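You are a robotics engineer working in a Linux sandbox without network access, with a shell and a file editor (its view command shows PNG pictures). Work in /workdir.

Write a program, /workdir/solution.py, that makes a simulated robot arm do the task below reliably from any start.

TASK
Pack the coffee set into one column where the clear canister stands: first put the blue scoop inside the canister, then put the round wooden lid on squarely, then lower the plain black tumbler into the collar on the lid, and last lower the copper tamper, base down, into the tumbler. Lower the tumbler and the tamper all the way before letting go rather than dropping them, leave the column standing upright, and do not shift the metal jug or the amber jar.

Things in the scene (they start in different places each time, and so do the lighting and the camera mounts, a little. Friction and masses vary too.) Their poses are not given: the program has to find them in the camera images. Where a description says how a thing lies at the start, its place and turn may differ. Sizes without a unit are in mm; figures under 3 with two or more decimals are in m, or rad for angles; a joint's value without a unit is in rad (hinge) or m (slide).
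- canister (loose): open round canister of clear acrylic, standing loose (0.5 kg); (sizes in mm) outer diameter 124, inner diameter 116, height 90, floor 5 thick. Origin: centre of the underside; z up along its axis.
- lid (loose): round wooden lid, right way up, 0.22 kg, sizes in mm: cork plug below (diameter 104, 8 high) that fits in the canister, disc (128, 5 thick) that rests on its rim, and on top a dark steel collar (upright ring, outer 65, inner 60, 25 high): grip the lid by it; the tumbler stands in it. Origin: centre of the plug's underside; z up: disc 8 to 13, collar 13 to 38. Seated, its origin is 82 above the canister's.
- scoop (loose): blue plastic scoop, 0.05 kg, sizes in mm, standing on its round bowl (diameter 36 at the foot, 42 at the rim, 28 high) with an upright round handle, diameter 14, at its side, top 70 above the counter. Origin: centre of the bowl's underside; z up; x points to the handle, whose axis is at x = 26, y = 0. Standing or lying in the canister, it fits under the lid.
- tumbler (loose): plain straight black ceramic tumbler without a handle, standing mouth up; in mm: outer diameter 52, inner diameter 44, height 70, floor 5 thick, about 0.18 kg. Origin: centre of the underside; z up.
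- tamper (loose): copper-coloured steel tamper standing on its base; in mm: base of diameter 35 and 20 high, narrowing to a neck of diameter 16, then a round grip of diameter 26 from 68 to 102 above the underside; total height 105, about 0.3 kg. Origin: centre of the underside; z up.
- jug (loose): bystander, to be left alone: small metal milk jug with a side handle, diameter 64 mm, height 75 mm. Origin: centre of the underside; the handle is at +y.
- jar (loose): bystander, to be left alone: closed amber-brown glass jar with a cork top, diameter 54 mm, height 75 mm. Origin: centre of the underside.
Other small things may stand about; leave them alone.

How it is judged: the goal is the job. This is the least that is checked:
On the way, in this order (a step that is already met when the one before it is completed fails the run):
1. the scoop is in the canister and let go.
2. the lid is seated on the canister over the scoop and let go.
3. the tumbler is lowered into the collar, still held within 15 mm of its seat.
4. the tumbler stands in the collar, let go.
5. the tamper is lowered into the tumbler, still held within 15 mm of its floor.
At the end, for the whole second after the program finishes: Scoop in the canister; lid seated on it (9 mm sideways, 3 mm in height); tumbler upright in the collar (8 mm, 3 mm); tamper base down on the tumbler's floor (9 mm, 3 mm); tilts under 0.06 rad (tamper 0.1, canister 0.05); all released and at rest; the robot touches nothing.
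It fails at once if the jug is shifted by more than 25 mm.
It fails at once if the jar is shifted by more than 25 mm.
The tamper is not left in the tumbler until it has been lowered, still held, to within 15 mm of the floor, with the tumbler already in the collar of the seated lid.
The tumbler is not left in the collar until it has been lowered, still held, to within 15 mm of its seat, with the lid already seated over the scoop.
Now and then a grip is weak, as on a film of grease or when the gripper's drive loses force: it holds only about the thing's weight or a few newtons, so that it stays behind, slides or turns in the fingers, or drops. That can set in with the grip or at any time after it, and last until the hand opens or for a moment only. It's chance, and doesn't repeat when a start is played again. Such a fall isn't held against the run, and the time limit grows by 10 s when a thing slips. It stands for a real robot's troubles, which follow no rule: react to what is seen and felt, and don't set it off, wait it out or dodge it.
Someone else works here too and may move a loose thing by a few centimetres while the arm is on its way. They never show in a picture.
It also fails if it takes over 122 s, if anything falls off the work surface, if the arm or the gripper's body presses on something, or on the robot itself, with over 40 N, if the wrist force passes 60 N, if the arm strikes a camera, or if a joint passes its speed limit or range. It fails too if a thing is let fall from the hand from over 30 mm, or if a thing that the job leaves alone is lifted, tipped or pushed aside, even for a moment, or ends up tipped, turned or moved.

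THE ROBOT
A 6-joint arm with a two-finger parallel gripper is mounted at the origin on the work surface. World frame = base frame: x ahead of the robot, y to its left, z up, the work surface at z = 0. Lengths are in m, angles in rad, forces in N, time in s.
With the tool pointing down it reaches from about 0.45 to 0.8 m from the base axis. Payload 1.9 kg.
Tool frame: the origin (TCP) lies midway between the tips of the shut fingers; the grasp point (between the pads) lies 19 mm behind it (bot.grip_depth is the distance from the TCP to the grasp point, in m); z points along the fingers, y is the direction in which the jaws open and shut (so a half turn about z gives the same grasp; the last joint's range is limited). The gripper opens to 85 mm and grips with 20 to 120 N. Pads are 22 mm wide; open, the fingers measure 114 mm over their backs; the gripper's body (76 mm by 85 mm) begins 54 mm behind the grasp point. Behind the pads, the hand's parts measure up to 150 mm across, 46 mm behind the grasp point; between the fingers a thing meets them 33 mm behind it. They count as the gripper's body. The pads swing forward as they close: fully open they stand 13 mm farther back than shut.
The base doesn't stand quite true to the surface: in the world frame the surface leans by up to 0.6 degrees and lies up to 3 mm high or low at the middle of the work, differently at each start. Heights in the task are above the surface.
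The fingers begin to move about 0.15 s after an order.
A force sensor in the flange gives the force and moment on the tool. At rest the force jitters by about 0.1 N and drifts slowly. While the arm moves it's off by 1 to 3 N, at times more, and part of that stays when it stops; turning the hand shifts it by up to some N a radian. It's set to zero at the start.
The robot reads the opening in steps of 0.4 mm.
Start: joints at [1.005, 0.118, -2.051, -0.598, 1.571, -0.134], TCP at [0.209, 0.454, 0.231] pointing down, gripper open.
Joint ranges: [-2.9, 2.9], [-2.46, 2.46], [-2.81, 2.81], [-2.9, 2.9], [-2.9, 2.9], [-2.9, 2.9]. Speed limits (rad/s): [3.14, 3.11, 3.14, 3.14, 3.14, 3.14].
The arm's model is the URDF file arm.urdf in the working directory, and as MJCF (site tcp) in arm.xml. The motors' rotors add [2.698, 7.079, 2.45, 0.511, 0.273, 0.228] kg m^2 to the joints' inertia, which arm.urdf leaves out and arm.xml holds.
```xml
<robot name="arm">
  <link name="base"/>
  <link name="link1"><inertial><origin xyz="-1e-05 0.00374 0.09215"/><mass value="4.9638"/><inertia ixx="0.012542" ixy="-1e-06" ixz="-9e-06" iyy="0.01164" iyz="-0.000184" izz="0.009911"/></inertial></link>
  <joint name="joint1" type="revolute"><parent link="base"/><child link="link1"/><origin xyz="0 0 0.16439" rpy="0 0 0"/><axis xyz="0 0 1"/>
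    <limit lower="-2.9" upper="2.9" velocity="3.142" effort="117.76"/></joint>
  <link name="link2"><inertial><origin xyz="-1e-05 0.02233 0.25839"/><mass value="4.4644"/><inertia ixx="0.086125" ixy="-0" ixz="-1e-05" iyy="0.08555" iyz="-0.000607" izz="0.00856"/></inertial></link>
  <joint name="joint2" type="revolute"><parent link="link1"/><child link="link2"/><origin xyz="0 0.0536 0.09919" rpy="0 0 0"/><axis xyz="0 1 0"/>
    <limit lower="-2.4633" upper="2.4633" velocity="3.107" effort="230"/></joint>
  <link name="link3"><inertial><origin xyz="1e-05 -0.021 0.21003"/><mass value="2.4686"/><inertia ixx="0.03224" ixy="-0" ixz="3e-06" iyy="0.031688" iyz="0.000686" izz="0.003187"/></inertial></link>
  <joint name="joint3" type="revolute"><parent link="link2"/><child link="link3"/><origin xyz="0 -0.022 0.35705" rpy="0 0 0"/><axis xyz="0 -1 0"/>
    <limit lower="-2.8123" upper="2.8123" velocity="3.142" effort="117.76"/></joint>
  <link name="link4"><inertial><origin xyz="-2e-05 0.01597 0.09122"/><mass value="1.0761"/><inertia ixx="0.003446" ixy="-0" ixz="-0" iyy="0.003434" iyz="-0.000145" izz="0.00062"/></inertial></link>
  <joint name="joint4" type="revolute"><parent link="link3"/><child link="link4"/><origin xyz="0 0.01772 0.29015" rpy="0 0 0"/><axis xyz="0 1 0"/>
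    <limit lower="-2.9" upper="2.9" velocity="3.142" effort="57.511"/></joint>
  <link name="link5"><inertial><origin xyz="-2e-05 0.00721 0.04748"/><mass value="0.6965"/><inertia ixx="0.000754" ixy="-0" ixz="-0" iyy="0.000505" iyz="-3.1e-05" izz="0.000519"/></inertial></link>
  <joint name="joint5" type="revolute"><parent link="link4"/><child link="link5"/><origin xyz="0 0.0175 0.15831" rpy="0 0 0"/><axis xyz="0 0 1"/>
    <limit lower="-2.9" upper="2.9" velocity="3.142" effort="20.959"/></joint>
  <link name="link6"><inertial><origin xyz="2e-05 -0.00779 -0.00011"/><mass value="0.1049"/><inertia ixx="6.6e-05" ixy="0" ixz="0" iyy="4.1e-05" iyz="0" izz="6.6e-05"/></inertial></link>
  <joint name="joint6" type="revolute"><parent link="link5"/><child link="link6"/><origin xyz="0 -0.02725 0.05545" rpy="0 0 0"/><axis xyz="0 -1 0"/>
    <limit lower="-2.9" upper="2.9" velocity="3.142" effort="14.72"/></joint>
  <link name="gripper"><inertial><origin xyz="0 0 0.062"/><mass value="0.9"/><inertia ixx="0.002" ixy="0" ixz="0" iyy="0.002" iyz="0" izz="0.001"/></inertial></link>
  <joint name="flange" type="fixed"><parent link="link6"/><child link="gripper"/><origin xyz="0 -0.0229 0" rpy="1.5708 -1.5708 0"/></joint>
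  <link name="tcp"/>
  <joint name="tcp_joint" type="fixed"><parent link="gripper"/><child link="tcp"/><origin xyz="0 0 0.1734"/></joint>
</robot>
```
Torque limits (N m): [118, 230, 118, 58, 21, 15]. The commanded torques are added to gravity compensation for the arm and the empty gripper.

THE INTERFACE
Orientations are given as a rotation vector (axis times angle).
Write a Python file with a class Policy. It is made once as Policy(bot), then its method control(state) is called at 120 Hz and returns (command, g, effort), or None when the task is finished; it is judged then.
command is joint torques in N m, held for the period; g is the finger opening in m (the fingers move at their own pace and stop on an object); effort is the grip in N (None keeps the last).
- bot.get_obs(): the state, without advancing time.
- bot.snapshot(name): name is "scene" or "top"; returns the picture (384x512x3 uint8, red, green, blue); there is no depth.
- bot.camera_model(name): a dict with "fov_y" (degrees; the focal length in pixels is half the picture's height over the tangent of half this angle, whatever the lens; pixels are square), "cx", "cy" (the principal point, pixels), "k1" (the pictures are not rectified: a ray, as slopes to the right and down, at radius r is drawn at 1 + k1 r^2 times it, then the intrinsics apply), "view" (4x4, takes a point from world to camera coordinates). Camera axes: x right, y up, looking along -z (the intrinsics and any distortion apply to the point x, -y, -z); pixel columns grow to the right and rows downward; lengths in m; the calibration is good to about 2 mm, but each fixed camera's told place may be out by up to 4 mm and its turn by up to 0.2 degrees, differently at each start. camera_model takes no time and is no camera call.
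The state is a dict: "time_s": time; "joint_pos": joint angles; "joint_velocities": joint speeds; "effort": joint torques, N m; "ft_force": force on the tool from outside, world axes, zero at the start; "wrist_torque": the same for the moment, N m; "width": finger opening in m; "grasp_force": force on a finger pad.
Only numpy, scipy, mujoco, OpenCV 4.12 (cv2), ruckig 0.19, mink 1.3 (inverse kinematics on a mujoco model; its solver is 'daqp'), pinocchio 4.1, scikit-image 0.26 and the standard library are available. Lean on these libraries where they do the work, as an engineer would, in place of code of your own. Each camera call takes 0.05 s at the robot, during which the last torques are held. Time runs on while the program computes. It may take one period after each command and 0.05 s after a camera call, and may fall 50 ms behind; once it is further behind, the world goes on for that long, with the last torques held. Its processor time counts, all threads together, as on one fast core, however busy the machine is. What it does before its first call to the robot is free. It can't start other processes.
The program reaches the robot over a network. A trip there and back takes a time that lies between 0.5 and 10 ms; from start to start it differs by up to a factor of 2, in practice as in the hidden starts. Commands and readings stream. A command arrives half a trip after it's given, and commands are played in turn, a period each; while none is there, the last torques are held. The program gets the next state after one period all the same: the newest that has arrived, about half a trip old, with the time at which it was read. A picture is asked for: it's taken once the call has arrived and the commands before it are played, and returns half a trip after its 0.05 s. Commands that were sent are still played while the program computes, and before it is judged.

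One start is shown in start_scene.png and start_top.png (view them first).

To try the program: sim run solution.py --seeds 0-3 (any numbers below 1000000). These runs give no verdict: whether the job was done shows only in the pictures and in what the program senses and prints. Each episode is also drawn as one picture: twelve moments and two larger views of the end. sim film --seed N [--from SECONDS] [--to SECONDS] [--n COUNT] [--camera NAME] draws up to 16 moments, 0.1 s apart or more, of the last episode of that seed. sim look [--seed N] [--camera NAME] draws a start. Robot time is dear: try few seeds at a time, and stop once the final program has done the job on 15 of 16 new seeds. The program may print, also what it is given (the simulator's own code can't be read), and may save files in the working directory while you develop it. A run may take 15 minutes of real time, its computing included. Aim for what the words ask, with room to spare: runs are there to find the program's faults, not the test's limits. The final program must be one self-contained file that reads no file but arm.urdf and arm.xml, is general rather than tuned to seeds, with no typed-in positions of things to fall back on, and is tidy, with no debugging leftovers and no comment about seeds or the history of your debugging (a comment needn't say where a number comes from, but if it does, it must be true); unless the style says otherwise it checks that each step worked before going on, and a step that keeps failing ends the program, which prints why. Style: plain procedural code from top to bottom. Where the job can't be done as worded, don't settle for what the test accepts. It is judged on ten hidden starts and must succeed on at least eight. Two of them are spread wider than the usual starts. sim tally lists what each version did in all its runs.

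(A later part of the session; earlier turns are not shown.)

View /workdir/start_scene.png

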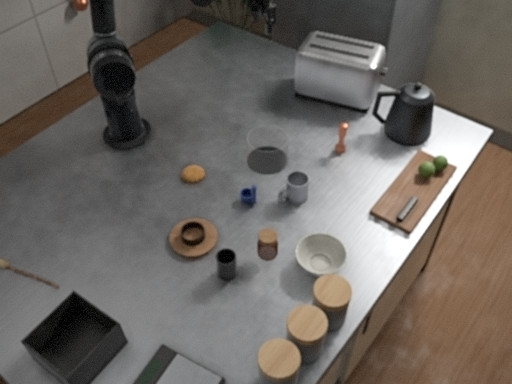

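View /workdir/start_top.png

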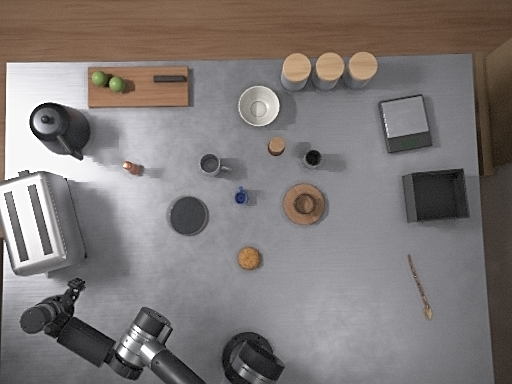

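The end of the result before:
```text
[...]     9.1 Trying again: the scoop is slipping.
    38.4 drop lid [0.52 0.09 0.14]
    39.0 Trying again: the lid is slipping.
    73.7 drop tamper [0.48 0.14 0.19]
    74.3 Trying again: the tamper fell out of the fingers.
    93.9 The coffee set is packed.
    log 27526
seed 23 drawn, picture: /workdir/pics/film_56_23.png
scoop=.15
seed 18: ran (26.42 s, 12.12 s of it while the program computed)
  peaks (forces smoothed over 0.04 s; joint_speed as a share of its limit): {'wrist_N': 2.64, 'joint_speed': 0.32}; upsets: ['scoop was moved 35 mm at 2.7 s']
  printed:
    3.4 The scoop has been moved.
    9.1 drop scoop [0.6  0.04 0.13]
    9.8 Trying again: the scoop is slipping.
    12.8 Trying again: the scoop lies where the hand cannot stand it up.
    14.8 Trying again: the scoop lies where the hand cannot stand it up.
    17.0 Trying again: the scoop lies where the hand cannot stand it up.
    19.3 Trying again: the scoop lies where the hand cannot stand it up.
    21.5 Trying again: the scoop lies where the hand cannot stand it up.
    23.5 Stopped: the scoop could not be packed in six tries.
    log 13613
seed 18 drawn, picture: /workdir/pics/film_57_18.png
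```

```bash
cd /workdir && grep -n -i "seed" solution.py; sed -n 1030,1060p solution.py; sim tally | tail -30
```

```bash
cd /workdir && sed -n 1,620p solution.py
```

```bash
cd /workdir && sed -n 620,1200p solution.py
```

```text
1043:    seed = np.r_[heading, rig.home[1:]]
1044:    twist = tool_pose(seed).R.T @ tool.R
1045:    seed[5] += np.arctan2(twist[1, 0] - twist[0, 1], twist[0, 0] + twist[1, 1])
1047:        q = solve_joints(tool.p, tool.R, seed)
    name, at = rig.held.name, held_pose()
    if height_of_held() > 0.03 and not dropped():
        spot = free_spots(at.p, RADIUS[name] + 0.015)[0]
        if apart(spot, at.p) > MM:
            yield from rise(safe_height() - at.p[2], stop=dropped)
            here = tool_pose(rig.goal)
            yield from travel(arc(here.p, here.p + at_height(spot - at.p, 0)), here.R, 0.25, dropped)
    yield from (let_go() if dropped() else lower_to_surface())


def joints_if_clear(tool, name, opening):
    """Joints for a tool pose, or None if it is out of reach or the robot would touch something there."""
    heading = np.arctan2(tool.p[1], tool.p[0])
    seed = np.r_[heading, rig.home[1:]]
    twist = tool_pose(seed).R.T @ tool.R
    seed[5] += np.arctan2(twist[1, 0] - twist[0, 1], twist[0, 0] + twist[1, 1])
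    try:
        q = solve_joints(tool.p, tool.R, seed)
    except Trouble:
        return None
    natural = (np.abs(q) < JOINT_LIMIT - 0.03).all() and -2.55 < q[2] < -0.35 and 0.4 < q[4] < 2.75
    return q if natural and robot_gap(q, name, opening) > 0.005 else None


def joints_above(tool, name, opening, start, margin):
    """Joints low over a tool pose from which the joint move to start keeps the TCP clear by the margin."""
    for z in (0.2, 0.25, 0.3, 0.15):
        q = joints_if_clear(pose(at_height(tool.p, z), tool.R), name, opening)
        if q is not None and all(robot_gap(between, name, opening) > 0.01 and
                                 gap_to_things(tool_pose(between).p[None], name)[0] > margin and
                                 tool_pose(between).p[2] > 0.14 for between in np.linspace(start, q, 9)[1:-1]):
versions 1-11: 42 runs
version 12, dev/run.py: 2 runs, on seeds 12-13; peak wrist force 16 N, highest fall 0 mm, largest shift of a thing to be left alone 0 mm
version 13, dev/run.py: 2 runs, on seeds 14-15; peak wrist force 21 N, highest fall 1 mm, largest shift of a thing to be left alone 0 mm
version 14, dev/run.py: 2 runs, on seeds 16-17; peak wrist force 19 N, highest fall 139 mm, largest shift of a thing to be left alone 0 mm
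version 15, dev/run.py: 1 runs, on seeds 18; peak wrist force 2 N, highest fall 113 mm, largest shift of a thing to be left alone 0 mm
version 16, dev/run.py: 1 runs, on seeds 19; peak wrist force 15 N, highest fall 99 mm, largest shift of a thing to be left alone 0 mm
version 17, dev/run.py: 1 runs, on seeds 20; peak wrist force 9 N, highest fall 86 mm, largest shift of a thing to be left alone 0 mm
version 18, dev/run.py: 1 runs, on seeds 21; peak wrist force 22 N, highest fall 29 mm, largest shift of a thing to be left alone 0 mm
version 19, dev/run.py: 1 runs, on seeds 22; peak wrist force 10 N, highest fall 76 mm, largest shift of a thing to be left alone 0 mm
version 20, dev/run.py: 1 runs, on seeds 23; peak wrist force 15 N, highest fall 29 mm, largest shift of a thing to be left alone 0 mm
version 21, dev/run.py: 1 runs, on seeds 20; peak wrist force 19 N, highest fall 99 mm, largest shift of a thing to be left alone 0 mm
version 22, dev/run.py: 1 runs, on seeds 23; peak wrist force 18 N, highest fall 66 mm, largest shift of a thing to be left alone 0 mm
version 23, dev/run.py: 1 runs, on seeds 18; peak wrist force 3 N, highest fall 100 mm, largest shift of a thing to be left alone 0 mm
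The program as it stands hasn't run.
```

```text
"""Pack the coffee set into one column: scoop, lid, tumbler, tamper.

Things are found by fitting their known outlines to the two camera pictures, and seated by touch.
A step that goes wrong raises Trouble; the thing is then put down, found again and, if need be, stood up.
Functions that take robot time are generators that yield one command per period.
"""
from collections import deque
from types import SimpleNamespace

import cv2
import mink
import mujoco
import numpy as np
import ruckig
from scipy.interpolate import CubicSpline
from scipy.optimize import least_squares
from scipy.spatial.distance import cdist
from scipy.spatial.transform import Rotation

cv2.setNumThreads(1)

MM = 1e-3
DT = 1 / 120
UP = np.array([0.0, 0.0, 1.0])
CAMERAS = ("top", "scene")
WORK_MIDDLE = np.array([0.55, 0.0])

rig = SimpleNamespace()  # what is known about the robot and the scene; set up in Policy


class Trouble(Exception):
    """A step did not work; the message says why."""


# ---------------------------------------------------------------- shapes

def rot(vector):
    return Rotation.from_rotvec(vector).as_matrix()


def unit(vector):
    return vector / (np.linalg.norm(vector) + 1e-12)


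def wrapped(angle):
    return (angle + np.pi) % (2 * np.pi) - np.pi


def pose(p, R):
    return SimpleNamespace(p=np.array(p, float), R=R)


def turned(profile, x=0):
    """Convex pieces (point sets) of a round body, from (radius, height) pairs in mm."""
    a = np.linspace(0, 2 * np.pi, 32, endpoint=False)
    rings = [np.c_[x + r * np.cos(a), r * np.sin(a), np.full(32, z)] * MM for r, z in profile]
    return [np.vstack(pair) for pair in zip(rings, rings[1:])]


def cylinder(radius, bottom, top, x=0):
    return turned([(radius, bottom), (radius, top)], x)


def circle(radius, z):
    return cylinder(radius, z - 0.3, z)


BODY = {
    "lid": cylinder(52, 0, 8) + cylinder(64, 8, 13) + cylinder(32.5, 13, 38),
    "scoop": turned([(18, 0), (21, 28)]) + cylinder(7, 3, 70, x=26),
    "canister": cylinder(62, 0, 90),
    "jar": cylinder(27, 0, 62) + cylinder(25, 62, 75),
    "tamper": turned([(17.5, 0), (17.5, 20), (8, 36), (8, 52), (13, 68), (13, 102), (8, 105)]),
    "tumbler": cylinder(26, 0, 70),
    "jug": cylinder(32, 0, 75),
}
HEIGHT = {name: np.vstack(pieces)[:, 2].max() for name, pieces in BODY.items()}
RADIUS = {name: np.vstack(pieces)[:, 0].max() for name, pieces in BODY.items()}

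# Upright cylinders (radius, height) the robot keeps out of. The jug's handle may point anywhere.
KEEP_OUT = {name: [(RADIUS[name], HEIGHT[name])] for name in BODY}
KEEP_OUT["lid"] = [(0.064, 0.013), (0.0325, 0.038)]
KEEP_OUT["jug"].append((0.058, 0.064))
CLUTTER_HEIGHT = 0.065
FENCE = np.array([0.84, 0.5, 0.2])  # beyond this x or |y| a slanted hand stays above this z

# Ways to lie on the side: (pitch, roll about the own axis).
LYING = {"scoop": [(1.55, 1.05), (1.55, -1.05)], "lid": [], "tumbler": [(np.pi / 2, 0)], "tamper": [(1.625, 0)]}

# Outlines that show in the pictures: (shape, how its inside differs from its outside, weight).
MARKS = {
    "lid": [(cylinder(64, 8, 13), "warm", 0.8), (cylinder(32.5, 13, 38), "dark", 0.2)],
    "scoop": [(BODY["scoop"], "blue", 0.7), (BODY["scoop"], "edge", 0.3)],
    "canister": [(circle(60, 0), "dark", 0.6), (circle(58, 5), "dark", 0.15), (circle(57, 90), "dark", 0.25)],
    "jar": [(BODY["jar"], "warm", 0.5), (BODY["jar"], "edge", 0.5)],
    "tamper": [(BODY["tamper"], "warm", 0.85), (BODY["tamper"], "edge", 0.15)],
    "tumbler": [(circle(23.5, 70), "dark", 0.6), (BODY["tumbler"], "edge", 0.4)],
    "jug": [(circle(28, 75), "edge", 0.5), (BODY["jug"], "edge", 0.5)],
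}

# Per thing to pack: where the TCP takes it (own frame), its width there, the spare opening on approach,
# what it goes on, the heights on that of its seat and of the rim to pass, and how far from the seat's
# height a touch still counts as seated.
JOBS = {name: SimpleNamespace(at=np.array(at), width=width, spare=spare, on=on, seat=seat, rim=rim, slack=slack)
        for name, at, width, spare, on, seat, rim, slack in [
            ("scoop", (0.026, 0, 0.046), 0.014, 0.030, "canister", 0.005, 0.090, 0.010),
            ("lid", (0, 0, 0.013), 0.065, 0.020, "canister", 0.082, 0.090, 0.003),
            ("tumbler", (0, 0, 0.037), 0.052, 0.018, "lid", 0.013, 0.038, 0.005),
            ("tamper", (0, 0, 0.074), 0.026, 0.020, "tumbler", 0.005, 0.070, 0.005)]}


def pad_setback(opening):
    """How far the fingertips stand behind the TCP."""
    return 0.013 * (opening / 0.085) ** 2.4


def hand_pieces(opening):
    """Convex pieces of the gripper in the tool frame."""
    half, back = opening / 2 / MM, pad_setback(opening) / MM
    bulge = 63 + 12 * opening / 0.085
    levels = [(-back, half, half + 9, 11), (-back - 18, half, half + 14, 12), (-back - 37, half, half + 16, 14),
              (-52, half / 2, (half + 16 + bulge) / 2, 19), (-65, 5, bulge, 19), (-95, 5, 55, 19)]
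    pieces = cylinder(43, -120, -73) + cylinder(40, -250, -120)
    for side in (-1, 1):
        slices = [np.array([(x, side * y, z) for x in (-thick, 0, thick) for y in (inner, outer)]) * MM
                  for z, inner, outer, thick in levels]
        pieces += [np.vstack(pair) for pair in zip(slices, slices[1:])]
    return pieces


def placed(pieces, at):
    return [piece @ at.R.T + at.p for piece in pieces]


def body_points(name, at):
    return np.vstack(placed(BODY[name], at))


def middle(name, at):
    return at.p + at.R[:, 2] * HEIGHT[name] / 2


def is_lying(at):
    return at.R[2, 2] < 0.5


def apart(a, b):
    """Horizontal distance."""
    return np.linalg.norm((a - b)[..., :2], axis=-1)


def at_height(p, z):
    return np.r_[p[:2], z]


# ---------------------------------------------------------------- arm

MODEL = mujoco.MjModel.from_xml_path("arm.xml")
MODEL.opt.gravity[:] = 0
DATA = mujoco.MjData(MODEL)
IK = mink.Configuration(MODEL)
IK_TASK = mink.FrameTask("tcp", "site", position_cost=1.0, orientation_cost=0.3, lm_damping=0.1)
JOINT_LIMIT = MODEL.jnt_range[:, 1] - 0.08
TORQUE_LIMIT = 0.8 * np.array([118, 230, 118, 58, 21, 15])
FRICTION = np.array([4.0, 6.0, 3.5, 2.0, 0.6, 0.5])
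BANDWIDTH = 25.0
JOINT_SPEED = 1.9
FLANGE_TO_TCP = 0.1734
CLOSING_FORCE = 20.0  # low, because the closing pads press the thing down
HOLDING_FORCE = 55.0
LONGEST_SLIDE = 0.026  # how far a thing can slide down the pads and still be held


def tool_pose(q=None):
    DATA.qpos[:] = rig.state["joint_pos"] if q is None else q
    mujoco.mj_kinematics(MODEL, DATA)
    return pose(DATA.site_xpos[0], DATA.site_xmat[0].reshape(3, 3).copy())


def solve_joints(p, R, q):
    IK.update(q)
    IK_TASK.set_target(mink.SE3.from_rotation_and_translation(mink.SO3.from_matrix(R), p))
    for _ in range(30):
        if np.abs(IK_TASK.compute_error(IK)).max() < 2e-5:
            return np.r_[IK.q[:5], wrapped(IK.q[5])]
        IK.integrate_inplace(mink.solve_ik(IK, [IK_TASK], 1.0, "daqp", 1e-9, limits=[]), 1.0)
    raise Trouble(f"the pose at {p.round(3)} is out of reach")


def servo(speed=np.zeros(6), accel=np.zeros(6)):
    """The command that tracks rig.goal: computed torque, friction feed-forward and an integrator."""
    state = rig.state
    DATA.qpos[:], DATA.qvel[:] = state["joint_pos"], speed
    mujoco.mj_forward(MODEL, DATA)
    error = np.clip(rig.goal - state["joint_pos"], -0.04, 0.04)
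    rig.integral = np.clip(rig.integral + 4 * BANDWIDTH ** 2 * error * DT, -8, 8)
    wanted = accel + BANDWIDTH ** 2 * error + 1.6 * BANDWIDTH * (speed - state["joint_velocities"]) + rig.integral
    torque = np.zeros(6)
    mujoco.mj_mulM(MODEL, DATA, torque, wanted)
    torque += DATA.qfrc_bias + FRICTION * np.tanh(speed / 0.005)
    return np.clip(torque, -TORQUE_LIMIT, TORQUE_LIMIT), rig.opening, rig.force


def rest():
    """The command to leave standing while computing: friction holds the arm, a stale torque would move it."""
    return np.zeros(6), rig.opening, rig.force


def wait(seconds):
    for _ in range(max(1, round(seconds / DT))):
        yield servo()


def wrench(samples):
    """Force and moment at the wrist, averaged over the latest readings."""
    return np.mean(list(rig.wrenches)[-samples:], axis=0)


def follow(knots, duration, ramp, stop=None, brake=6.0):
    """Run along a joint path; returns True if stop() ended the move early."""
    knots = np.array(knots)
    if (np.abs(knots) > JOINT_LIMIT).any():
        raise Trouble("the move would leave a joint's range")
    if np.abs(knots - rig.goal).max() < 2e-4:
        return False
    path = CubicSpline(np.linspace(0, 1, len(knots)), knots)
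    duration = max(duration, np.abs(np.diff(knots, axis=0)).max() * (len(knots) - 1) / JOINT_SPEED)
    request, timing = ruckig.InputParameter(1), ruckig.Trajectory(1)
    request.target_position = [1.0]
    request.max_velocity = [1 / duration]
    request.max_acceleration = [1.5 / duration / ramp]
    request.max_jerk = [4.5 / duration / ramp ** 2]
    ruckig.Ruckig(1).calculate(request, timing)
    yield from wait(2 * DT)
    start, t = rig.state["time_s"], 0.0
    while t < timing.duration:
        t = min(rig.state["time_s"] - start, timing.duration)
        (s,), (ds,), (dds,) = timing.at_time(t)
        if stop and stop():
            speed = path(s, 1) * ds
            steps = int(np.abs(speed).max() / brake / DT)
            for left in range(steps, 0, -1):
                s = min(1.0, s + ds * left / steps * DT)
                rig.goal = path(s)
                yield servo(path(s, 1) * ds * left / steps, -speed / steps / DT)
            rig.goal = np.array(rig.state["joint_pos"])
            yield from wait(0.04)
            yield rest()
            return True
        rig.goal = path(s)
        yield servo(path(s, 1) * ds, path(s, 2) * ds ** 2 + path(s, 1) * dds)
    yield rest()
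    return False


def plan(points, R):
    """Joint knots that take the TCP through the points while the hand turns evenly to R,
    the long way round if the last joint's range demands it."""
    start = tool_pose(rig.goal)
    turn = Rotation.from_matrix(R @ start.R.T).as_rotvec()
    knots = [rig.goal]
    for i, p in enumerate(points, 1):
        knots.append(solve_joints(p, rot(turn * i / len(points)) @ start.R, knots[-1]))
    knots = np.array(knots)
    last = np.unwrap(knots[:, 5])
    knots[:, 5] = last + np.linspace(0, knots[-1, 5] - last[-1], len(knots))
    return knots


def move(p, R=None, speed=0.2, ramp=0.3, stop=None):
    """Straight move of the TCP."""
    start = tool_pose(rig.goal)
    knots = plan(np.linspace(start.p, p, 7)[1:], start.R if R is None else R)
    return (yield from follow(knots, np.linalg.norm(p - start.p) / speed, ramp, stop))


def rise(distance, speed=0.2, stop=None):
    return (yield from move(tool_pose(rig.goal).p + UP * max(distance, 0), speed=speed, stop=stop))


def arc(start, end, bulge=0.0):
    """Points of a way round the base axis, which stays within reach."""
    ends = [(np.hypot(x, y), np.arctan2(y, x), z) for x, y, z in (start, end)]
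    radius, angle, z = np.linspace(*ends, 15).T
    radius += bulge * np.sin(np.linspace(0, np.pi, 15))
    return np.c_[radius * np.cos(angle), radius * np.sin(angle), z]


def travel(points, R, speed, stop=None):
    length = np.linalg.norm(np.diff(points, axis=0), axis=1).sum()
    return (yield from follow(plan(points[1:], R), length / speed, 0.45, stop, brake=1.5))


def move_joints(q, speed=1.0, stop=None):
    return (yield from follow([rig.goal, q], np.abs(q - rig.goal).max() / speed, 0.5, stop, brake=2.5))


def feel_down(distance, speed, force=5.0):
    """Lower the hand by up to the distance; returns True if something resisted."""
    if distance < MM:
        return False
    yield from wait(0.08)
    zero = wrench(8)

    def resisted():
        push = (wrench(2) - zero)[:3]
        return push[2] > force or np.linalg.norm(push) > 3 * force or dropped()

    goal = tool_pose(rig.goal).p - distance * surface_frame()[:, 2]
    return (yield from move(goal, speed=speed, ramp=0.2, stop=resisted))


def set_fingers(opening):
    """Order an opening and wait until the fingers have stopped."""
    rig.opening, rig.force = opening, CLOSING_FORCE
    yield from wait(0.25)
    widths = deque([np.inf], maxlen=10)
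    for _ in range(150):
        widths.append(rig.state["width"])
        if max(widths) - min(widths) < 0.6 * MM:
            break
        yield servo()
    yield rest()


def dropped():
    return rig.held is not None and rig.state["width"] < JOBS[rig.held.name].width - 0.008


def slipping():
    return dropped() or rig.state["grasp_force"] < 0.5 * HOLDING_FORCE


def held_pose():
    tool = tool_pose()
    return pose(tool.p + tool.R @ rig.held.p, tool.R @ rig.held.R)


def pointing_down(yaw):
    """Tool orientation square to the surface, the jaws closing along the given heading."""
    return surface_frame() @ rot(UP * (yaw + np.pi / 2)) @ np.diag([1.0, -1.0, -1.0])


def easiest_yaw(yaw, p, then=0.0):
    """The yaw or its half turn, whichever at p moves the last joint less and leaves it room for
    a further turn; and how far that joint moves."""
    now = tool_pose(rig.goal)
    yaws = yaw + np.array([0, np.pi])
    swung = np.arctan2(p[1], p[0]) - np.arctan2(now.p[1], now.p[0])
    last = wrapped(rig.goal[5] + swung - yaws + np.arctan2(now.R[1, 1], now.R[0, 1]))
    effort = np.abs(last - rig.goal[5]) + 10 * (np.maximum(np.abs(last), np.abs(last - then)) > 2.6)
    return yaws[effort.argmin()], effort.min()


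# ---------------------------------------------------------------- cameras

# The calibration, rig.fix, holds each camera's shift and turn, then the surface's height and its two slopes.
CALIBRATION_SPREAD = np.r_[np.tile([2.5 * MM] * 3 + [0.002] * 3, 2), 2 * MM, 0.0045, 0.0045]


def make_camera(name, fix):
    """The told camera with its place and turn corrected by the calibration."""
    told = rig.told[name]
    shift, turn = fix[6 * CAMERAS.index(name):][:6].reshape(2, 3)
    view = np.diag([1.0, -1.0, -1.0]) @ np.asarray(told["view"])[:3]
    return SimpleNamespace(R=rot(turn) @ view[:, :3], eye=shift - view[:, :3].T @ view[:, 3],
                           focal=192 / np.tan(np.radians(told["fov_y"]) / 2),
                           centre=np.array([told["cx"], told["cy"]]), k1=told["k1"])


def project(camera, points):
    local = (points - camera.eye) @ camera.R.T
    slope = local[..., :2] / local[..., 2:]
    return camera.focal * slope * (1 + camera.k1 * (slope ** 2).sum(-1, keepdims=True)) + camera.centre


def unproject(camera, pixel, height, fix):
    """The point seen at a pixel that lies at the given height above the surface."""
    slope = drawn = (pixel - camera.centre) / camera.focal
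    for _ in range(4):
        slope = drawn / (1 + camera.k1 * slope @ slope)
    ray = camera.R.T @ np.r_[slope, 1]
    drop = surface_z(camera.eye, fix) + height - camera.eye[2]
    return camera.eye + ray * drop / (ray[2] - fix[13:] @ ray[:2])


def surface_z(p, fix=None):
    fix = rig.fix if fix is None else fix
    return fix[12] + (p[..., :2] - WORK_MIDDLE) @ fix[13:]


def surface_frame():
    return rot([rig.fix[14], -rig.fix[13], 0])


def on_surface(p, height=0.0):
    return np.r_[p[:2], surface_z(p) + height]


def calibrate():
    """Fit the cameras' errors and the surface's lean to things seen twice, or seen and felt."""
    def residuals(scaled):
        fix = scaled * CALIBRATION_SPREAD
        top, scene = (make_camera(name, fix) for name in CAMERAS)
        errors = [(unproject(top, a, h, fix) - unproject(scene, b, h, fix))[:2] / (1.3 * MM) for a, b, h in rig.pairs]
        errors += [(unproject(scene, pixel, h, fix) - p) @ axes / (0.5 * MM) for pixel, h, p, axes in rig.anchors]
        errors = np.concatenate(errors)
        return np.r_[scaled, errors / (1 + (errors / 2.5) ** 2) ** 0.25]

    rig.fix = least_squares(residuals, rig.fix / CALIBRATION_SPREAD, ftol=1e-4).x * CALIBRATION_SPREAD
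    rig.cameras = {name: make_camera(name, rig.fix) for name in CAMERAS}


def deblur_kernel(sigma):
    f = np.fft.fftfreq(64)
    blur = np.exp(-2 * (np.pi * sigma) ** 2 * (f[:, None] ** 2 + f ** 2))
    kernel = np.fft.fftshift(np.fft.ifft2(blur / (blur ** 2 + 0.01)).real)[23:42, 23:42]
    return (kernel / kernel.sum()).astype(np.float32)


COLOUR_BLUR = 2.0
DEBLUR = deblur_kernel(COLOUR_BLUR)


def contrasts(picture):
    """Darkness, warmth and blueness against the counter. The cameras blur colour, so it is sharpened."""
    luma = picture @ np.float32([0.299, 0.587, 0.114])
    soft = cv2.GaussianBlur(luma, (0, 0), COLOUR_BLUR)
    dark = cv2.GaussianBlur(luma, (0, 0), 0.6) / -16
    maps = {"dark": dark, "edge": dark}
    for name, mix in (("warm", [1, 0, -1]), ("blue", [-0.5, -0.5, 1])):
        colour = picture @ np.float32(mix)
        tint = np.median((colour / (soft + 1))[100:280:4, 130:380:4])
        maps[name] = np.maximum(cv2.filter2D(colour - tint * soft, -1, DEBLUR) / 10, -0.4)
    return maps


def paint(mask, camera, pieces, value=0):
    for piece in pieces:
        corners = np.round(project(camera, piece) * 16).astype(np.int32)
        cv2.fillConvexPoly(mask, cv2.convexHull(corners), value, shift=4)


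def robot_pieces():
    pieces = placed(hand_pieces(rig.state["width"]), tool_pose())
    ball = 0.06 * np.vstack([unit(np.array(d) - 1.0) for d in np.ndindex(3, 3, 3)])
    return pieces + [np.vstack([a + ball, b + ball]) for a, b in zip(DATA.xpos[:6], DATA.xpos[1:7])]


def look():
    """Take fresh pictures with both cameras and mark what the robot hides in them."""
    yield from wait(0.05)
    for name in CAMERAS:
        yield rest()
        picture = np.mean([rig.bot.snapshot(name) for _ in range(2)], axis=0, dtype=np.float32)
        rig.views[name] = contrasts(picture)
        rig.views[name]["clear"] = np.ones(picture.shape[:2], np.float32)
        paint(rig.views[name]["clear"], rig.cameras[name], robot_pieces())


# ---------------------------------------------------------------- finding things

def outline(camera, pieces):
    """Evenly spaced pixels on the outline of the pieces, with outward normals."""
    zoom = 6
    drawn = [project(camera, piece) for piece in pieces]
    corner = np.vstack(drawn).min(0) - 1
    mask = np.zeros(((np.vstack(drawn).max(0) + 1 - corner) * zoom).astype(int)[::-1], np.uint8)
    for points in drawn:
        cv2.fillConvexPoly(mask, cv2.convexHull(np.round((points - corner) * zoom * 16).astype(np.int32)), 1, shift=4)
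    line = max(cv2.findContours(mask, cv2.RETR_EXTERNAL, cv2.CHAIN_APPROX_NONE)[0], key=len)[:, 0]
    run = np.cumsum(np.linalg.norm(np.diff(line, axis=0, prepend=line[-1:]), axis=1))
    picks = np.searchsorted(run, np.linspace(0, run[-1], 64, endpoint=False))
    near = line[(picks[:, None] + np.arange(-4, 5)) % len(line)]
    along = near[:, 5:].sum(1) - near[:, :4].sum(1)
    normals = np.c_[-along[:, 1], along[:, 0]] / (np.linalg.norm(along, axis=1, keepdims=True) + 1e-9)
    return near[:, 2:7].mean(1) / zoom + corner, normals


def sample(image, pixels):
    return cv2.remap(image, pixels.astype(np.float32), None, cv2.INTER_LINEAR, borderMode=cv2.BORDER_REPLICATE)


def clear_masks(name, at, cameras):
    """Per camera, the pixels where neither the robot nor another thing hides this one."""
    masks = {}
    for view in cameras:
        camera = rig.cameras[view]
        mask = np.ones_like(rig.views[view]["clear"])
        if name == "tamper" and "tumbler" in rig.packed and apart(at.p, rig.things["tumbler"].p) < 0.015:
            paint(mask, camera, placed(BODY["tumbler"], rig.things["tumbler"]))
            paint(mask, camera, placed(circle(26, 70), rig.things["tumbler"]), 1)
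        depth = np.linalg.norm(middle(name, at) - camera.eye)
        for other, there in rig.things.items():
            if other not in (name, "canister") and np.linalg.norm(middle(other, there) - camera.eye) < depth:
                paint(mask, camera, placed(BODY[other], there))
        masks[view] = cv2.erode(mask * rig.views[view]["clear"], np.ones((3, 3), np.uint8))
    return masks


def scores(name, at, shifts, masks, step):
    """For each shift of the pose, how well its visible outline matches (up to 1), and how much shows."""
    total, shown = np.zeros(len(shifts)), np.zeros(len(shifts))
    for view, mask in masks.items():
        camera, centre = rig.cameras[view], middle(name, at)
        moved = (project(camera, centre + shifts) - project(camera, centre))[:, None].astype(np.float32)
        for pieces, kind, weight in MARKS[name]:
            if is_lying(at) and np.ptp(pieces[0][:, 2]) < MM:
                continue  # the mouth of a lying thing may be turned away
            pixels, normals = (a.astype(np.float32) for a in outline(camera, placed(pieces, at)))
            image = rig.views[view][kind]
            jump = sample(image, pixels - step * normals + moved) - sample(image, pixels + step * normals + moved)
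            jump = np.abs(jump) if kind == "edge" else jump
            visible = sample(mask, pixels + moved if step > 1 else pixels[None])
            total += weight * (visible * jump / (1 + np.abs(jump))).mean(1)
            shown += weight * visible.mean(1)
    return total / np.maximum(shown, 0.3), shown


def grid(reach, pitch, axes=None):
    """Shifts over a square along two axes, by default those of the surface."""
    ticks = np.arange(-round(reach / pitch), round(reach / pitch) + 1) * pitch
    axes = surface_frame()[:, :2] if axes is None else axes
    return np.stack(np.meshgrid(ticks, ticks), -1).reshape(-1, 2) @ axes.T


def fit(name, at, reach, masks, axes=None):
    """The best match within reach of a pose, with its score and how much of it shows."""
    best = pose(at.p, at.R)
    for shifts, step in ((grid(reach, max(2 * MM, reach / 15), axes), 1.5), (grid(2.4 * MM, 0.3 * MM, axes), 1.0)):
        score, shown = scores(name, best, shifts, masks, step)
        i = score.argmax()
        best.p, best.score, best.shown = best.p + shifts[i], score[i], shown[i]
    return best


def score_of(found):
    return found.score


def spun(name, at, angle):
    centre = middle(name, at)
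    return pose(centre + rot(UP * angle) @ (at.p - centre), rot(UP * angle) @ at.R)


def facing(at):
    """How squarely the thing's top faces the scene camera; negative if its base does."""
    return at.R[:, 2] @ unit(rig.cameras["scene"].eye - at.p)


def end_shade(at):
    """Brightness of the tumbler's visible end over that of its wall: the mouth shows black, the base grey."""
    centre, patch = middle("tumbler", at), grid(0.01, 0.005, at.R[:, :2])
    end, wall = (sample(rig.views["scene"]["dark"], project(rig.cameras["scene"], p + patch)[None]).mean()
                 for p in (centre + np.sign(facing(at)) * 0.035 * at.R[:, 2], centre))
    return end / min(wall, -0.1)


def refit(name, at, reach):
    """Fit in both cameras, and over turns about the vertical if those change the thing's look."""
    masks = clear_masks(name, at, CAMERAS)
    best = fit(name, at, reach, masks)
    if name == "scoop" or is_lying(at):
        rough = sorted((fit(name, spun(name, best, a), 0.012, masks) for a in np.arange(16) * np.pi / 8), key=score_of)
        fine = [fit(name, spun(name, f, a), 0.004, masks) for f in rough[-3:] for a in (-0.16, -0.08, 0, 0.08, 0.16)]
        best = max(fine, key=score_of)
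    if name == "tumbler" and is_lying(at) and (end_shade(best) < 0.55) != (facing(best) > 0):
        best = fit(name, spun(name, best, np.pi), 0.002, masks)
    return best


def resting(name, R, centre):
    """The pose, turned by R, in which the thing rests on the surface with its middle over a point."""
    at = pose(on_surface(centre) - R[:, 2] * HEIGHT[name] / 2, R)
    points = body_points(name, at)
    return pose(at.p - UP * (points[:, 2] - surface_z(points)).min(), R)


def candidates(name, turns, count, allowed):
    """The poses on the surface that look most like the thing from above, on the allowed pixels."""
    found = []
    for x, y in np.ndindex(4, 7):
        tile = on_surface(WORK_MIDDLE + 0.15 * np.array([x - 1.5, y - 3]), 0.02)
        shifts = grid(0.075, 0.005)
        shifts = shifts[sample(allowed, project(rig.cameras["top"], tile + shifts)[None])[0] > 0.5]
        for R in turns if len(shifts) else []:
            at = resting(name, R, tile)
            score = scores(name, at, shifts, {"top": rig.views["top"]["clear"]}, 2.0)[0]
            found += [(score[i], pose(at.p + shifts[i], R)) for i in np.argsort(score)[-12:]]
    best = []
    for _, at in sorted(found, key=lambda entry: -entry[0]):
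        if len(best) < count and all(apart(middle(name, at), middle(name, other)) > 0.025 for other in best):
            best.append(at)
    return best


def vacant_pixels(name):
    """Pixels of the top picture that no other known thing covers."""
    mask = np.ones_like(rig.views["top"]["clear"])
    for other, there in rig.things.items():
        if other != name:
            paint(mask, rig.cameras["top"], placed(BODY[other], there))
    return cv2.erode(mask, np.ones((7, 7), np.uint8))


def fit_apart(name, at):
    """Fit the thing in each camera by itself, so that the cameras' errors do not matter."""
    above = fit(name, at, 0.008, clear_masks(name, at, ["top"]))
    aside = fit(name, above, 0.018, clear_masks(name, at, ["scene"]))
    return above, aside


def likeness(name, above, aside):
    """Ranks a candidate. The tumbler is told from the jug, which has a like outline, by its black mouth."""
    mouth = project(rig.cameras["top"], above.p + UP * HEIGHT[name] + grid(0.01, 0.005))
    darkness = sample(rig.views["top"]["dark"], mouth[None]).mean()
    return above.score + aside.score + (0.07 * darkness if name == "tumbler" else 0)


def find_clutter():
```

```text
def find_clutter():
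    """Points on undescribed things: whatever else is coloured, or brighter than the counter around it."""
    view = rig.views["top"]
    luma = np.clip(-16 * view["dark"], 0, 255).astype(np.uint8)
    odd = (np.abs(view["blue"]) > 0.3) | (luma > 1.2 * cv2.medianBlur(luma, 61))
    odd = cv2.morphologyEx((odd * vacant_pixels(None)).astype(np.uint8), cv2.MORPH_OPEN, np.ones((5, 5), np.uint8))
    points = on_surface(WORK_MIDDLE, CLUTTER_HEIGHT / 2) + grid(0.5, 0.007)
    points = points[np.abs(points[:, 0] - WORK_MIDDLE[0]) < 0.32]
    return points[sample(odd, project(rig.cameras["top"], points)[None])[0] > 0, :2]


def first_survey():
    """Find every thing, and make the two cameras agree on them."""
    yield from look()
    for name in BODY:
        places = candidates(name, [np.eye(3)], 5, vacant_pixels(name))
        fits = [fit_apart(name, at) for at in places]
        above, aside = max(fits, key=lambda pair: likeness(name, *pair))
        if above.score + aside.score < 0.5:
            raise Trouble(f"the {name} is not in the pictures")
        rig.things[name] = above
        if name in ("lid", "canister", "tamper", "tumbler"):
            rig.pairs.append((project(rig.cameras["top"], middle(name, above)),
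                              project(rig.cameras["scene"], middle(name, aside)), HEIGHT[name] / 2))
    calibrate()
    for name, at in rig.things.items():
        rig.things[name] = refit(name, pose(on_surface(at.p), surface_frame()), 0.012)
    rig.clutter, rig.first_view = find_clutter(), rig.views["top"]
    rig.first_poses = {name: pose(at.p, at.R) for name, at in rig.things.items()}


def column_marker():
    """The thing by which the column's place is best seen."""
    return "lid" if "lid" in rig.packed else "canister"


def loose_things():
    return [name for name in rig.things if name not in ["canister"] + rig.packed]


def follow_moves(names):
    """Compare things with the latest pictures and follow those that were moved; returns True if any was."""
    moved = False
    for name in names:
        at = rig.things[name]
        masks = clear_masks(name, at, CAMERAS)
        near, far = fit(name, at, 0.002, masks), fit(name, at, 0.06, masks)
        if near.shown < 0.3 or apart(far.p, at.p) < 0.007:
            continue
        far = refit(name, far, 0.004)
        if far.score > max(0.42, near.score + 0.12) and far.shown > 0.3:
            print(f"The {name} has been moved.")
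            for other in set(["canister"] + rig.packed) if name == column_marker() else []:
                rig.things[other] = pose(rig.things[other].p + far.p - at.p, rig.things[other].R)
            rig.things[name], moved = far, True
    return moved


def seems_gone(name, least_score):
    """Whether the latest pictures show the thing's place, but not the thing."""
    at = rig.things[name]
    seen = fit(name, at, 0.004, clear_masks(name, at, CAMERAS))
    return seen.shown > 0.3 and seen.score < least_score


def seat_pose(name):
    base = rig.things[JOBS[name].on]
    return pose(base.p + base.R[:, 2] * JOBS[name].seat, base.R)


def is_seated(name):
    at, seat = rig.things[name], seat_pose(name)
    if name == "scoop":
        return apart(middle(name, at), seat.p) < 0.06
    play = 0.0065 if name == "lid" else 0.009
    return apart(at.p, seat.p) < play and abs(at.p[2] - seat.p[2]) < 0.004 and not is_lying(at)


def find_again(name):
    """Search for a lost thing, with the arm at home: on the column, or standing or lying beside it."""
    del rig.things[name]
    view, seat, job = rig.views["top"], seat_pose(name), JOBS[name]
    change = sum(np.abs(view[kind] - rig.first_view[kind]) for kind in ("dark", "warm", "blue"))
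    changed = cv2.dilate((cv2.blur(change, (3, 3)) > 1).astype(np.float32), np.ones((5, 5), np.uint8))
    allowed = changed * vacant_pixels("canister" if name == "scoop" else name)
    upright = [surface_frame()]
    lying = [rot(UP * yaw) @ rot([0, pitch, 0]) @ rot(UP * roll)
             for pitch, roll in LYING[name] for yaw in np.arange(12) * np.pi / 6]
    guesses = candidates(name, upright, 3, allowed) + [rig.first_poses[name]]
    for at in candidates(name, lying, 3, allowed):
        guesses += [resting(name, R, middle(name, at)) for R in lying[::12]]
    options = [refit(name, at, 0.012) for at in guesses]
    if name != "scoop":
        options.append(refit(name, seat, 0.004))
        options[-1].score += 0.03
        ledges = [rig.things[job.on].p[2] + job.rim] + ([rig.things["lid"].p[2] + 0.013] if name != "lid" else [])
        for height in ledges:
            options.append(refit(name, pose(at_height(seat.p, height), seat.R), 0.06))
    best = max(options, key=score_of)
    if best.score < 0.42:
        raise Trouble(f"the {name} is nowhere to be seen")
    if name == "tumbler" and not is_lying(best) and apart(best.p, seat.p) > 0.08 and end_shade(best) > 1.15:
        raise Trouble("the tumbler stands upside down")
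    rig.things[name] = best


# ---------------------------------------------------------------- keeping clear

def gap_to_things(points, name):
    """Distance from each point to the nearest described thing other than the named one."""
    gaps = []
    for other, there in rig.things.items():
        local = (points - there.p) @ there.R
        for radius, height in KEEP_OUT[other] if other != name else []:
            gaps.append(np.maximum(np.hypot(local[:, 0], local[:, 1]) - radius,
                                   np.abs(local[:, 2] - height / 2) - height / 2))
    return np.min(gaps, axis=0)


def gap_to_clutter(points):
    """Distance from each point to the nearest undescribed thing."""
    gaps = points[:, 2] - surface_z(points) - CLUTTER_HEIGHT
    low = gaps < 0.06
    gaps[low] = np.maximum(gaps[low], cdist(points[low, :2], rig.clutter).min(1, initial=1.0) - 0.004)
    return gaps


def robot_gap(q, name, opening):
    """The least distance from hand and forearm to anything but the named thing; the fingers may touch the surface."""
    local = np.vstack(hand_pieces(opening))
    tool = tool_pose(q)
    arm = np.vstack([np.linspace(a, b, 5) for a, b in zip(DATA.xpos[3:6], DATA.xpos[4:7])])
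    points = np.vstack([local @ tool.R.T + tool.p, arm])
    thickness = np.r_[np.zeros(len(local)), np.full(len(arm), 0.06)]
    above = np.where(np.r_[local[:, 2] > -0.045, np.zeros(len(arm), bool)], 1, points[:, 2] - surface_z(points))
    fence = np.maximum(points[:, 2] - FENCE[2], (FENCE[:2] - np.abs(points[:, :2])).min(1))
    gaps = np.min([gap_to_things(points, name), gap_to_clutter(points) + 0.008, above, fence], axis=0)
    return (gaps - thickness).min()


def safe_height():
    """A height that clears every thing, with room for a held thing to have slid down in the fingers."""
    return max(body_points(name, at)[:, 2].max() for name, at in rig.things.items()) + 0.03


def free_spots(near, radius):
    """Places within easy reach that have so much room around them, the nearest first."""
    spots = on_surface(near, 0.01) + grid(0.4, 0.025)
    reach = np.hypot(spots[:, 0], spots[:, 1])
    spots = spots[(reach > 0.44) & (reach < 0.72) & (np.abs(spots[:, 1]) < 0.38) | (apart(spots, near) < MM)]
    room = np.minimum(gap_to_things(spots, None), gap_to_clutter(spots))
    spots = spots[room > min(radius, room.max() - 0.01)]
    return spots[np.argsort(apart(spots, near))]


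def carrying_way(name, end):
    """The way to a point that passes least over other things, in case the held thing falls."""
    def cost(bulge):
        points = arc(tool_pose(rig.goal).p, end, bulge)
        reach = np.hypot(points[:, 0], points[:, 1])
        total = 0.02 * abs(bulge) + 100 * (reach.min() < min(0.43, reach[0], reach[-1]) - MM or
                                           reach.max() > max(0.72, reach[0], reach[-1]) + MM)
        for other in loose_things():
            overlap = RADIUS[name] + RADIUS[other] + 0.04 - apart(points, rig.things[other].p)
            total += (1 if other in JOBS else 3) * np.maximum(overlap, 0).mean()
        return total + np.maximum(RADIUS[name] + 0.02 - gap_to_clutter(points * [1, 1, 0]), 0).mean()

    span = min(0.15, 0.4 * apart(tool_pose(rig.goal).p, end))
    return arc(tool_pose(rig.goal).p, end, min(np.linspace(-span, span, 13), key=cost))


def go_home():
    """Take the arm out of the pictures and look."""
    yield from rise(safe_height() + 0.01 - tool_pose(rig.goal).p[2])
    yield from move_joints(rig.home)
    yield from look()
    follow_moves([column_marker()])


# ---------------------------------------------------------------- picking

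def grip_point(name):
    at = rig.things[name]
    return at.p + at.R @ JOBS[name].at


def choose_grip(name, opening):
    """The jaws' heading with most room, and a quarter turn after it if there is room to sweep through that."""
    p, yaws = grip_point(name), np.arange(12) * np.pi / 12
    hands = [np.vstack(placed(hand_pieces(opening), pose(p, pointing_down(yaw)))) for yaw in yaws]
    described = [gap_to_things(hand, name).min() for hand in hands]
    others = [gap_to_clutter(hand[apart(hand, rig.things[name].p) > RADIUS[name]]).min() for hand in hands]
    room = np.minimum(described, np.clip(others, 0.004, 0.02))
    swept = np.min([np.roll(room, -k) for k in range(7)], axis=0)
    turn = np.pi / 2 if name != "scoop" and swept.max() > 0.007 else 0.0
    headings, effort = np.transpose([easiest_yaw(yaw, p, turn) for yaw in yaws])
    return headings[np.argmax((swept if turn else room) - 0.001 * effort)], turn


def reach_for(name, opening):
    """Bring the open fingers around the standing thing, looking again on the way down."""
    rig.opening = opening
    for _ in range(4):
        yaw, turn = choose_grip(name, opening)
        p = grip_point(name)
        yield from rise(safe_height() - tool_pose(rig.goal).p[2])
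        yield from travel(arc(tool_pose(rig.goal).p, at_height(p, safe_height())), pointing_down(yaw), 0.45)
        yield from look()
        if follow_moves(loose_things() + [column_marker()]):
            continue
        if seems_gone(name, 0.25):
            raise Trouble(f"the {name} is not where it was")
        over = rig.things[name].p[2] + HEIGHT[name] + 0.012
        yield from move(at_height(p, over), speed=0.15)
        yield from look()
        if follow_moves([name]):
            continue
        if (yield from feel_down(over - p[2], 0.05)):
            raise Trouble(f"the fingers met something on the way down to the {name}")
        return yaw, turn
    raise Trouble(f"the {name} keeps moving")


def calibrate_on_lid():
    """The gripped lid's place is known from the arm, which shows how far out the cameras are."""
    yield from look()
    at, tool = held_pose(), tool_pose()
    seen = fit("lid", at, 0.012, clear_masks("lid", at, ["scene"]))
    if seen.score < 0.4 or seen.shown < 0.25:
        return
    centre, before = middle("lid", at), rig.cameras["top"]
    known = tool.R[:, :2] if rig.held.centred else tool.R[:, 1:2]
    rig.anchors = [(project(rig.cameras["scene"], middle("lid", seen)), centre[2] - surface_z(centre), centre, known)]
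    heights = {name: there.p[2] - surface_z(there.p) for name, there in rig.things.items()}
    floor = surface_z(centre)
    calibrate()
    for name, there in rig.things.items():
        p = unproject(rig.cameras["top"], project(before, there.p), heights[name], rig.fix)
        rig.things[name] = pose(p, there.R)
    rig.held.p = rig.held.p + (surface_z(centre) - floor) * UP @ tool.R


def take(name, centred=False):
    """Close the fingers on the thing, lift it a little and tighten the grip; grip anew if that does not hold."""
    opening = rig.opening
    for _ in range(3):
        yield from set_fingers(0.0)
        if abs(rig.state["width"] - JOBS[name].width) > 0.005:
            yield from set_fingers(opening)
            raise Trouble(f"the fingers did not close on the {name}")
        tool, at = tool_pose(), rig.things.pop(name)
        rig.held = SimpleNamespace(name=name, p=(at.p - tool.p) @ tool.R, R=tool.R.T @ at.R, centred=centred)
        if name == "lid" and not rig.anchors:
            yield from calibrate_on_lid()
        at = held_pose()
        yield from rise(0.006, speed=0.04)
        rig.force = HOLDING_FORCE
        rig.held.p[2] += MM  # the tighter grip swings the pads a little forward
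        yield from wait(0.1)
        if not slipping():
            return
        print(f"The grip on the {name} is weak; gripping again.")
        yield from feel_down(0.005, 0.03)
        rig.things[name], rig.held = at, None
        yield from set_fingers(opening)
        yield from move(tool.p, speed=0.03)
    raise Trouble(f"the grip on the {name} stays weak")


def pick(name):
    """Flat jaws centre a round thing one way only, so it is first squeezed crosswise if there is room."""
    opening = JOBS[name].width + JOBS[name].spare
    yaw, turn = yield from reach_for(name, opening)
    if turn:
        yield from set_fingers(0.0)
        yield from set_fingers(opening)
        yield from move(grip_point(name), pointing_down(yaw + turn))
    rig.things[name].p += at_height(tool_pose().p - grip_point(name), 0)
    yield from take(name, centred=bool(turn))


# ---------------------------------------------------------------- placing

def height_of_held():
    points = body_points(rig.held.name, held_pose())
    return (points[:, 2] - surface_z(points)).min()


def let_go():
    name = rig.held.name
    rig.things[name], rig.held = held_pose(), None
    yield from set_fingers(JOBS[name].width + 0.015)


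def over_seat(name, height):
    """Tool pose that holds the thing at a height over its base, the jaws in line with the scene camera."""
    base = rig.things[JOBS[name].on]
    toward = rig.cameras["scene"].eye - base.p
    R = pointing_down(easiest_yaw(np.arctan2(toward[1], toward[0]), base.p)[0])
    centre = rig.held.p + rig.held.R @ [0.018 if name == "scoop" else 0, 0, 0]
    return base.p + surface_frame()[:, 2] * height - R @ centre, R


def follow_slide(name):
    """Look whether the thing has slid in the fingers; returns True if so. It can only slide between the pads."""
    at, tool = held_pose(), tool_pose()
    masks = clear_masks(name, at, ["scene"])
    near = fit(name, at, 0.002, masks, tool.R[:, [0, 2]])
    far = fit(name, pose(at.p + 0.012 * tool.R[:, 2], at.R), 0.016, masks, tool.R[:, [0, 2]])
    slide = (far.p - at.p) @ tool.R
    if far.shown < 0.42 or far.score < 0.5:
        return False
    if far.score < near.score + 0.06:
        slide *= [not rig.held.centred, 0, 0]
    rig.held.p = rig.held.p + slide
    rig.held.centred = True
    return np.linalg.norm(slide) > 0.007


def carry_over(name):
    """Bring the held thing over its seat, wherever that is by then."""
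    hover = JOBS[name].rim + 0.03
    p, R = over_seat(name, hover)
    z = max(p[2], safe_height() + tool_pose().p[2] - held_pose().p[2])

    def give_up():
        return dropped() or slipping() and apart(held_pose().p, p) > 0.1

    if ((yield from rise(z - tool_pose(rig.goal).p[2], 0.18, give_up)) or
            (yield from travel(carrying_way(name, at_height(p, z)), R, 0.25, give_up))):
        raise Trouble(f"the {name} is slipping")
    for _ in range(4):
        yield from look()
        if dropped():
            raise Trouble(f"the {name} fell out of the fingers")
        slid, moved = follow_slide(name), follow_moves([column_marker()])
        yield from move(at_height(over_seat(name, hover)[0], z), R, speed=0.1, stop=dropped)
        if not (slid or moved):
            return
    raise Trouble(f"the {name} and its seat do not stay put")


def off_the_rim():
    """Ease off the rim; returns the direction away from the point of contact, found from the wrist's moment."""
    yield from move(tool_pose(rig.goal).p - UP * 0.4 * MM, speed=0.005)
    yield from wait(0.2)
    pressed = wrench(15)
    yield from rise(0.003, speed=0.01)
    yield from wait(0.2)
    (fx, fy, fz), (mx, my, _) = (pressed - wrench(15)).reshape(2, 3)
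    tool = tool_pose()
    dx, dy, dz = held_pose().p - (tool.p - FLANGE_TO_TCP * tool.R[:, 2])
    contact = np.array([dz * fx - my - dx * fz, dz * fy + mx - dy * fz, 0])
    return -unit(contact)


def lower_into_seat(name):
    """Lower the held thing until it rests; returns True if it was felt to rest on its seat."""
    job, base = JOBS[name], rig.things[JOBS[name].on]

    def height():
        return (held_pose().p - base.p) @ surface_frame()[:, 2]

    inside = job.rim - 0.0035  # a touch below this height is not on the rim
    for _ in range(5):
        for stage, speed in ((job.rim + 0.005, 0.06), (job.rim - 0.005, 0.025), (job.seat + 0.006, 0.06),
                             (job.seat - 0.009, 0.02)):
            felt = yield from feel_down(height() - stage, speed)
            if felt:
                break
        if dropped():
            raise Trouble(f"the {name} fell out of the fingers")
        if height() < min(inside, job.seat + LONGEST_SLIDE):
            rig.lowered = True
            return felt and abs(height() - job.seat) < job.slack
        inside = max(inside, min(height() - 0.005, job.rim))
        away = yield from off_the_rim()
        yield from look()
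        if follow_moves([column_marker()]):
            yield from carry_over(name)
            base = rig.things[job.on]
        elif not follow_slide(name):
            yield from rise(0.006, speed=0.04)
            yield from move(tool_pose(rig.goal).p + 0.004 * away, speed=0.02)
    raise Trouble(f"the {name} keeps landing on the rim")


def place(name):
    """Carry the held thing to its seat, lower it in, let go, and check that it is there."""
    yield from carry_over(name)
    felt = yield from lower_into_seat(name)
    yield from let_go()
    yield from rise(safe_height() - tool_pose(rig.goal).p[2])
    yield from look()
    if not felt or seems_gone(name, 0.3):
        raise Trouble(f"the {name} may not be seated")


# ---------------------------------------------------------------- putting things right

def lower_to_surface():
    """Lower the held thing until it rests on the surface, and let go."""
    for stage, speed in ((0.035, 0.15), (0.008, 0.06), (-0.012, 0.03)):
        if (yield from feel_down(height_of_held() - stage, speed)):
            break
    yield from let_go()


def put_down():
    """Put the held thing on the nearest free spot."""
    name, at = rig.held.name, held_pose()
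    if height_of_held() > 0.03 and not dropped():
        spot = free_spots(at.p, RADIUS[name] + 0.015)[0]
        if apart(spot, at.p) > MM:
            yield from rise(safe_height() - at.p[2], stop=dropped)
            here = tool_pose(rig.goal)
            yield from travel(arc(here.p, here.p + at_height(spot - at.p, 0)), here.R, 0.25, dropped)
    yield from (let_go() if dropped() else lower_to_surface())


def joints_if_clear(tool, name, opening):
    """Joints for a tool pose, or None if it is out of reach or the robot would touch something there."""
    heading = np.arctan2(tool.p[1], tool.p[0])
    seed = np.r_[heading, rig.home[1:]]
    twist = tool_pose(seed).R.T @ tool.R
    seed[5] += np.arctan2(twist[1, 0] - twist[0, 1], twist[0, 0] + twist[1, 1])
    try:
        q = solve_joints(tool.p, tool.R, seed)
    except Trouble:
        return None
    natural = (np.abs(q) < JOINT_LIMIT - 0.03).all() and -2.55 < q[2] < -0.35 and 0.4 < q[4] < 2.75
    return q if natural and robot_gap(q, name, opening) > 0.005 else None


def joints_above(tool, name, opening, start, margin):
    """Joints low over a tool pose from which the joint move to start keeps the TCP clear by the margin."""
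    for z in (0.2, 0.25, 0.3, 0.15):
        q = joints_if_clear(pose(at_height(tool.p, z), tool.R), name, opening)
        if q is not None and all(robot_gap(between, name, opening) > 0.01 and
                                 gap_to_things(tool_pose(between).p[None], name)[0] > margin and
                                 tool_pose(between).p[2] > 0.14 for between in np.linspace(start, q, 9)[1:-1]):
            return q
    return None


def plan_put(name, grip, R, start, opening):
    """Joints over a free spot where the thing, held at grip, can be put down turned by R and about the vertical."""
    at = rig.things.pop(name)
    spots = free_spots(at.p * [0.85, 0.85, 1], 0.07)[::4][:25]
    rig.things[name] = at
    behind = R @ (at.R[:, 2] - grip.R[:, 2])
    for spot in spots:
        for aside in (-0.7, 0.7, -1.15, 1.15, 0.0):
            turn = rot(UP * (np.arctan2(spot[1], spot[0]) + aside - np.arctan2(behind[1], behind[0]))) @ R
            goal = resting(name, turn @ at.R, spot)
            tool = pose(goal.p + turn @ (grip.p - at.p), turn @ grip.R)
            if joints_if_clear(tool, name, opening) is not None:
                q = joints_above(tool, name, opening, start, 0.09)
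                if q is not None:
                    return q
    return None


def plan_turn(name, opening):
    """A slanted grip from which the lying thing can be stood up; failing that, or if its top cannot
    be told from its base, an upright one from which it can be laid down again pointing outward."""
    at = rig.things[name]
    axis = unit(at_height(at.R[:, 2], 0))
    centre = at.p + at.R @ (JOBS[name].at + UP * 0.013)
    stand = rot(unit(np.cross(axis, UP)) * np.arccos(at.R[2, 2]))
    ends_unclear = name == "tumbler" and abs(facing(at)) < 0.35
    for slant in (0.0,) if ends_unclear else (0.8, 0.6, 0.45, 0.0):
        for side in (1, -1):
            z, y = -np.cos(slant) * UP - np.sin(slant) * axis, side * np.cross(UP, axis)
            grip = pose(centre + 0.015 * z, np.c_[np.cross(y, z), y, z])
            if joints_if_clear(grip, name, opening) is None:
                continue
            first = joints_above(grip, name, opening, rig.home, 0.02)
            second = None if first is None else plan_put(name, grip, stand if slant else np.eye(3), first, opening)
            if second is not None:
                return grip, first, second
    raise Trouble(f"the {name} lies where the hand cannot stand it up")


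def turn_up(name):
    """Pick up the lying thing and put it down the way plan_turn says."""
    opening = rig.opening = JOBS[name].width + 0.024
    grip, first, second = plan_turn(name, opening)
    yield from move_joints(first, 1.2)
    yield from look()
    if follow_moves([name]):
        raise Trouble(f"the {name} has rolled")
    yield from move(grip.p + UP * 0.05, speed=0.15)
    if (yield from feel_down(0.05, 0.04)):
        yield from rise(pad_setback(opening) - pad_setback(JOBS[name].width) + 1.5 * MM, speed=0.02)
    yield from take(name)
    if ((yield from move(tool_pose(first).p, speed=0.18, stop=slipping)) or
            (yield from move_joints(second, 1.2, slipping))):
        raise Trouble(f"the {name} is slipping")
    yield from lower_to_surface()


def relocate(name):
    """After a step that went wrong: empty the hand and find out where the thing is."""
    if rig.held is not None:
        yield from put_down()
    yield from go_home()
    find_again(name)
    follow_moves([other for other in loose_things() if other != name])


# ---------------------------------------------------------------- the job

def pack(name):
    """Get one thing into its seat. Except for the scoop, one that fell into it is lifted and lowered properly."""
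    rig.lowered = False
    for _ in range(6):
        try:
            if not is_lying(rig.things[name]):
                yield from pick(name)
                yield from place(name)
                return
            yield from turn_up(name)
        except Trouble as trouble:
            print(f"Trying again: {trouble}.")
        yield from relocate(name)
        if is_seated(name) and (rig.lowered or name == "scoop"):
            return
        rig.lowered = False
    raise Trouble(f"the {name} could not be packed in six tries")


def do_job():
    try:
        yield from first_survey()
        for name in JOBS:
            yield from pack(name)
            rig.packed.append(name)
        yield from go_home()
        for name in ("lid", "tumbler", "tamper"):
            if seems_gone(name, 0.42):
                raise Trouble(f"the {name} is not seen in its seat at the end")
        print("The coffee set is packed.")
    except Trouble as trouble:
        print(f"Stopped: {trouble}.")
    yield from wait(0.2)


class Policy:
    def __init__(self, bot):
        rig.bot = bot
        rig.told = {name: bot.camera_model(name) for name in CAMERAS}
        rig.fix = np.zeros(len(CALIBRATION_SPREAD))
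        rig.cameras = {name: make_camera(name, rig.fix) for name in CAMERAS}
        rig.pairs, rig.anchors = [], []  # things seen by both cameras; things seen at a place the arm knows
        rig.views = {}  # the latest pictures
        rig.things, rig.packed = {}, []  # poses of the things not in the hand; names of those in the column
        rig.held = None  # name and pose, in the tool frame, of the thing in the hand
        rig.goal = rig.home = np.array(bot.get_obs()["joint_pos"])
        rig.integral, rig.wrenches = np.zeros(6), deque(maxlen=30)
        rig.opening, rig.force = 0.085, CLOSING_FORCE
        self.commands = do_job()

    def control(self, state):
        rig.state = state
        rig.wrenches.append(np.r_[state["ft_force"], state["wrist_torque"]])
        return next(self.commands, None)
```

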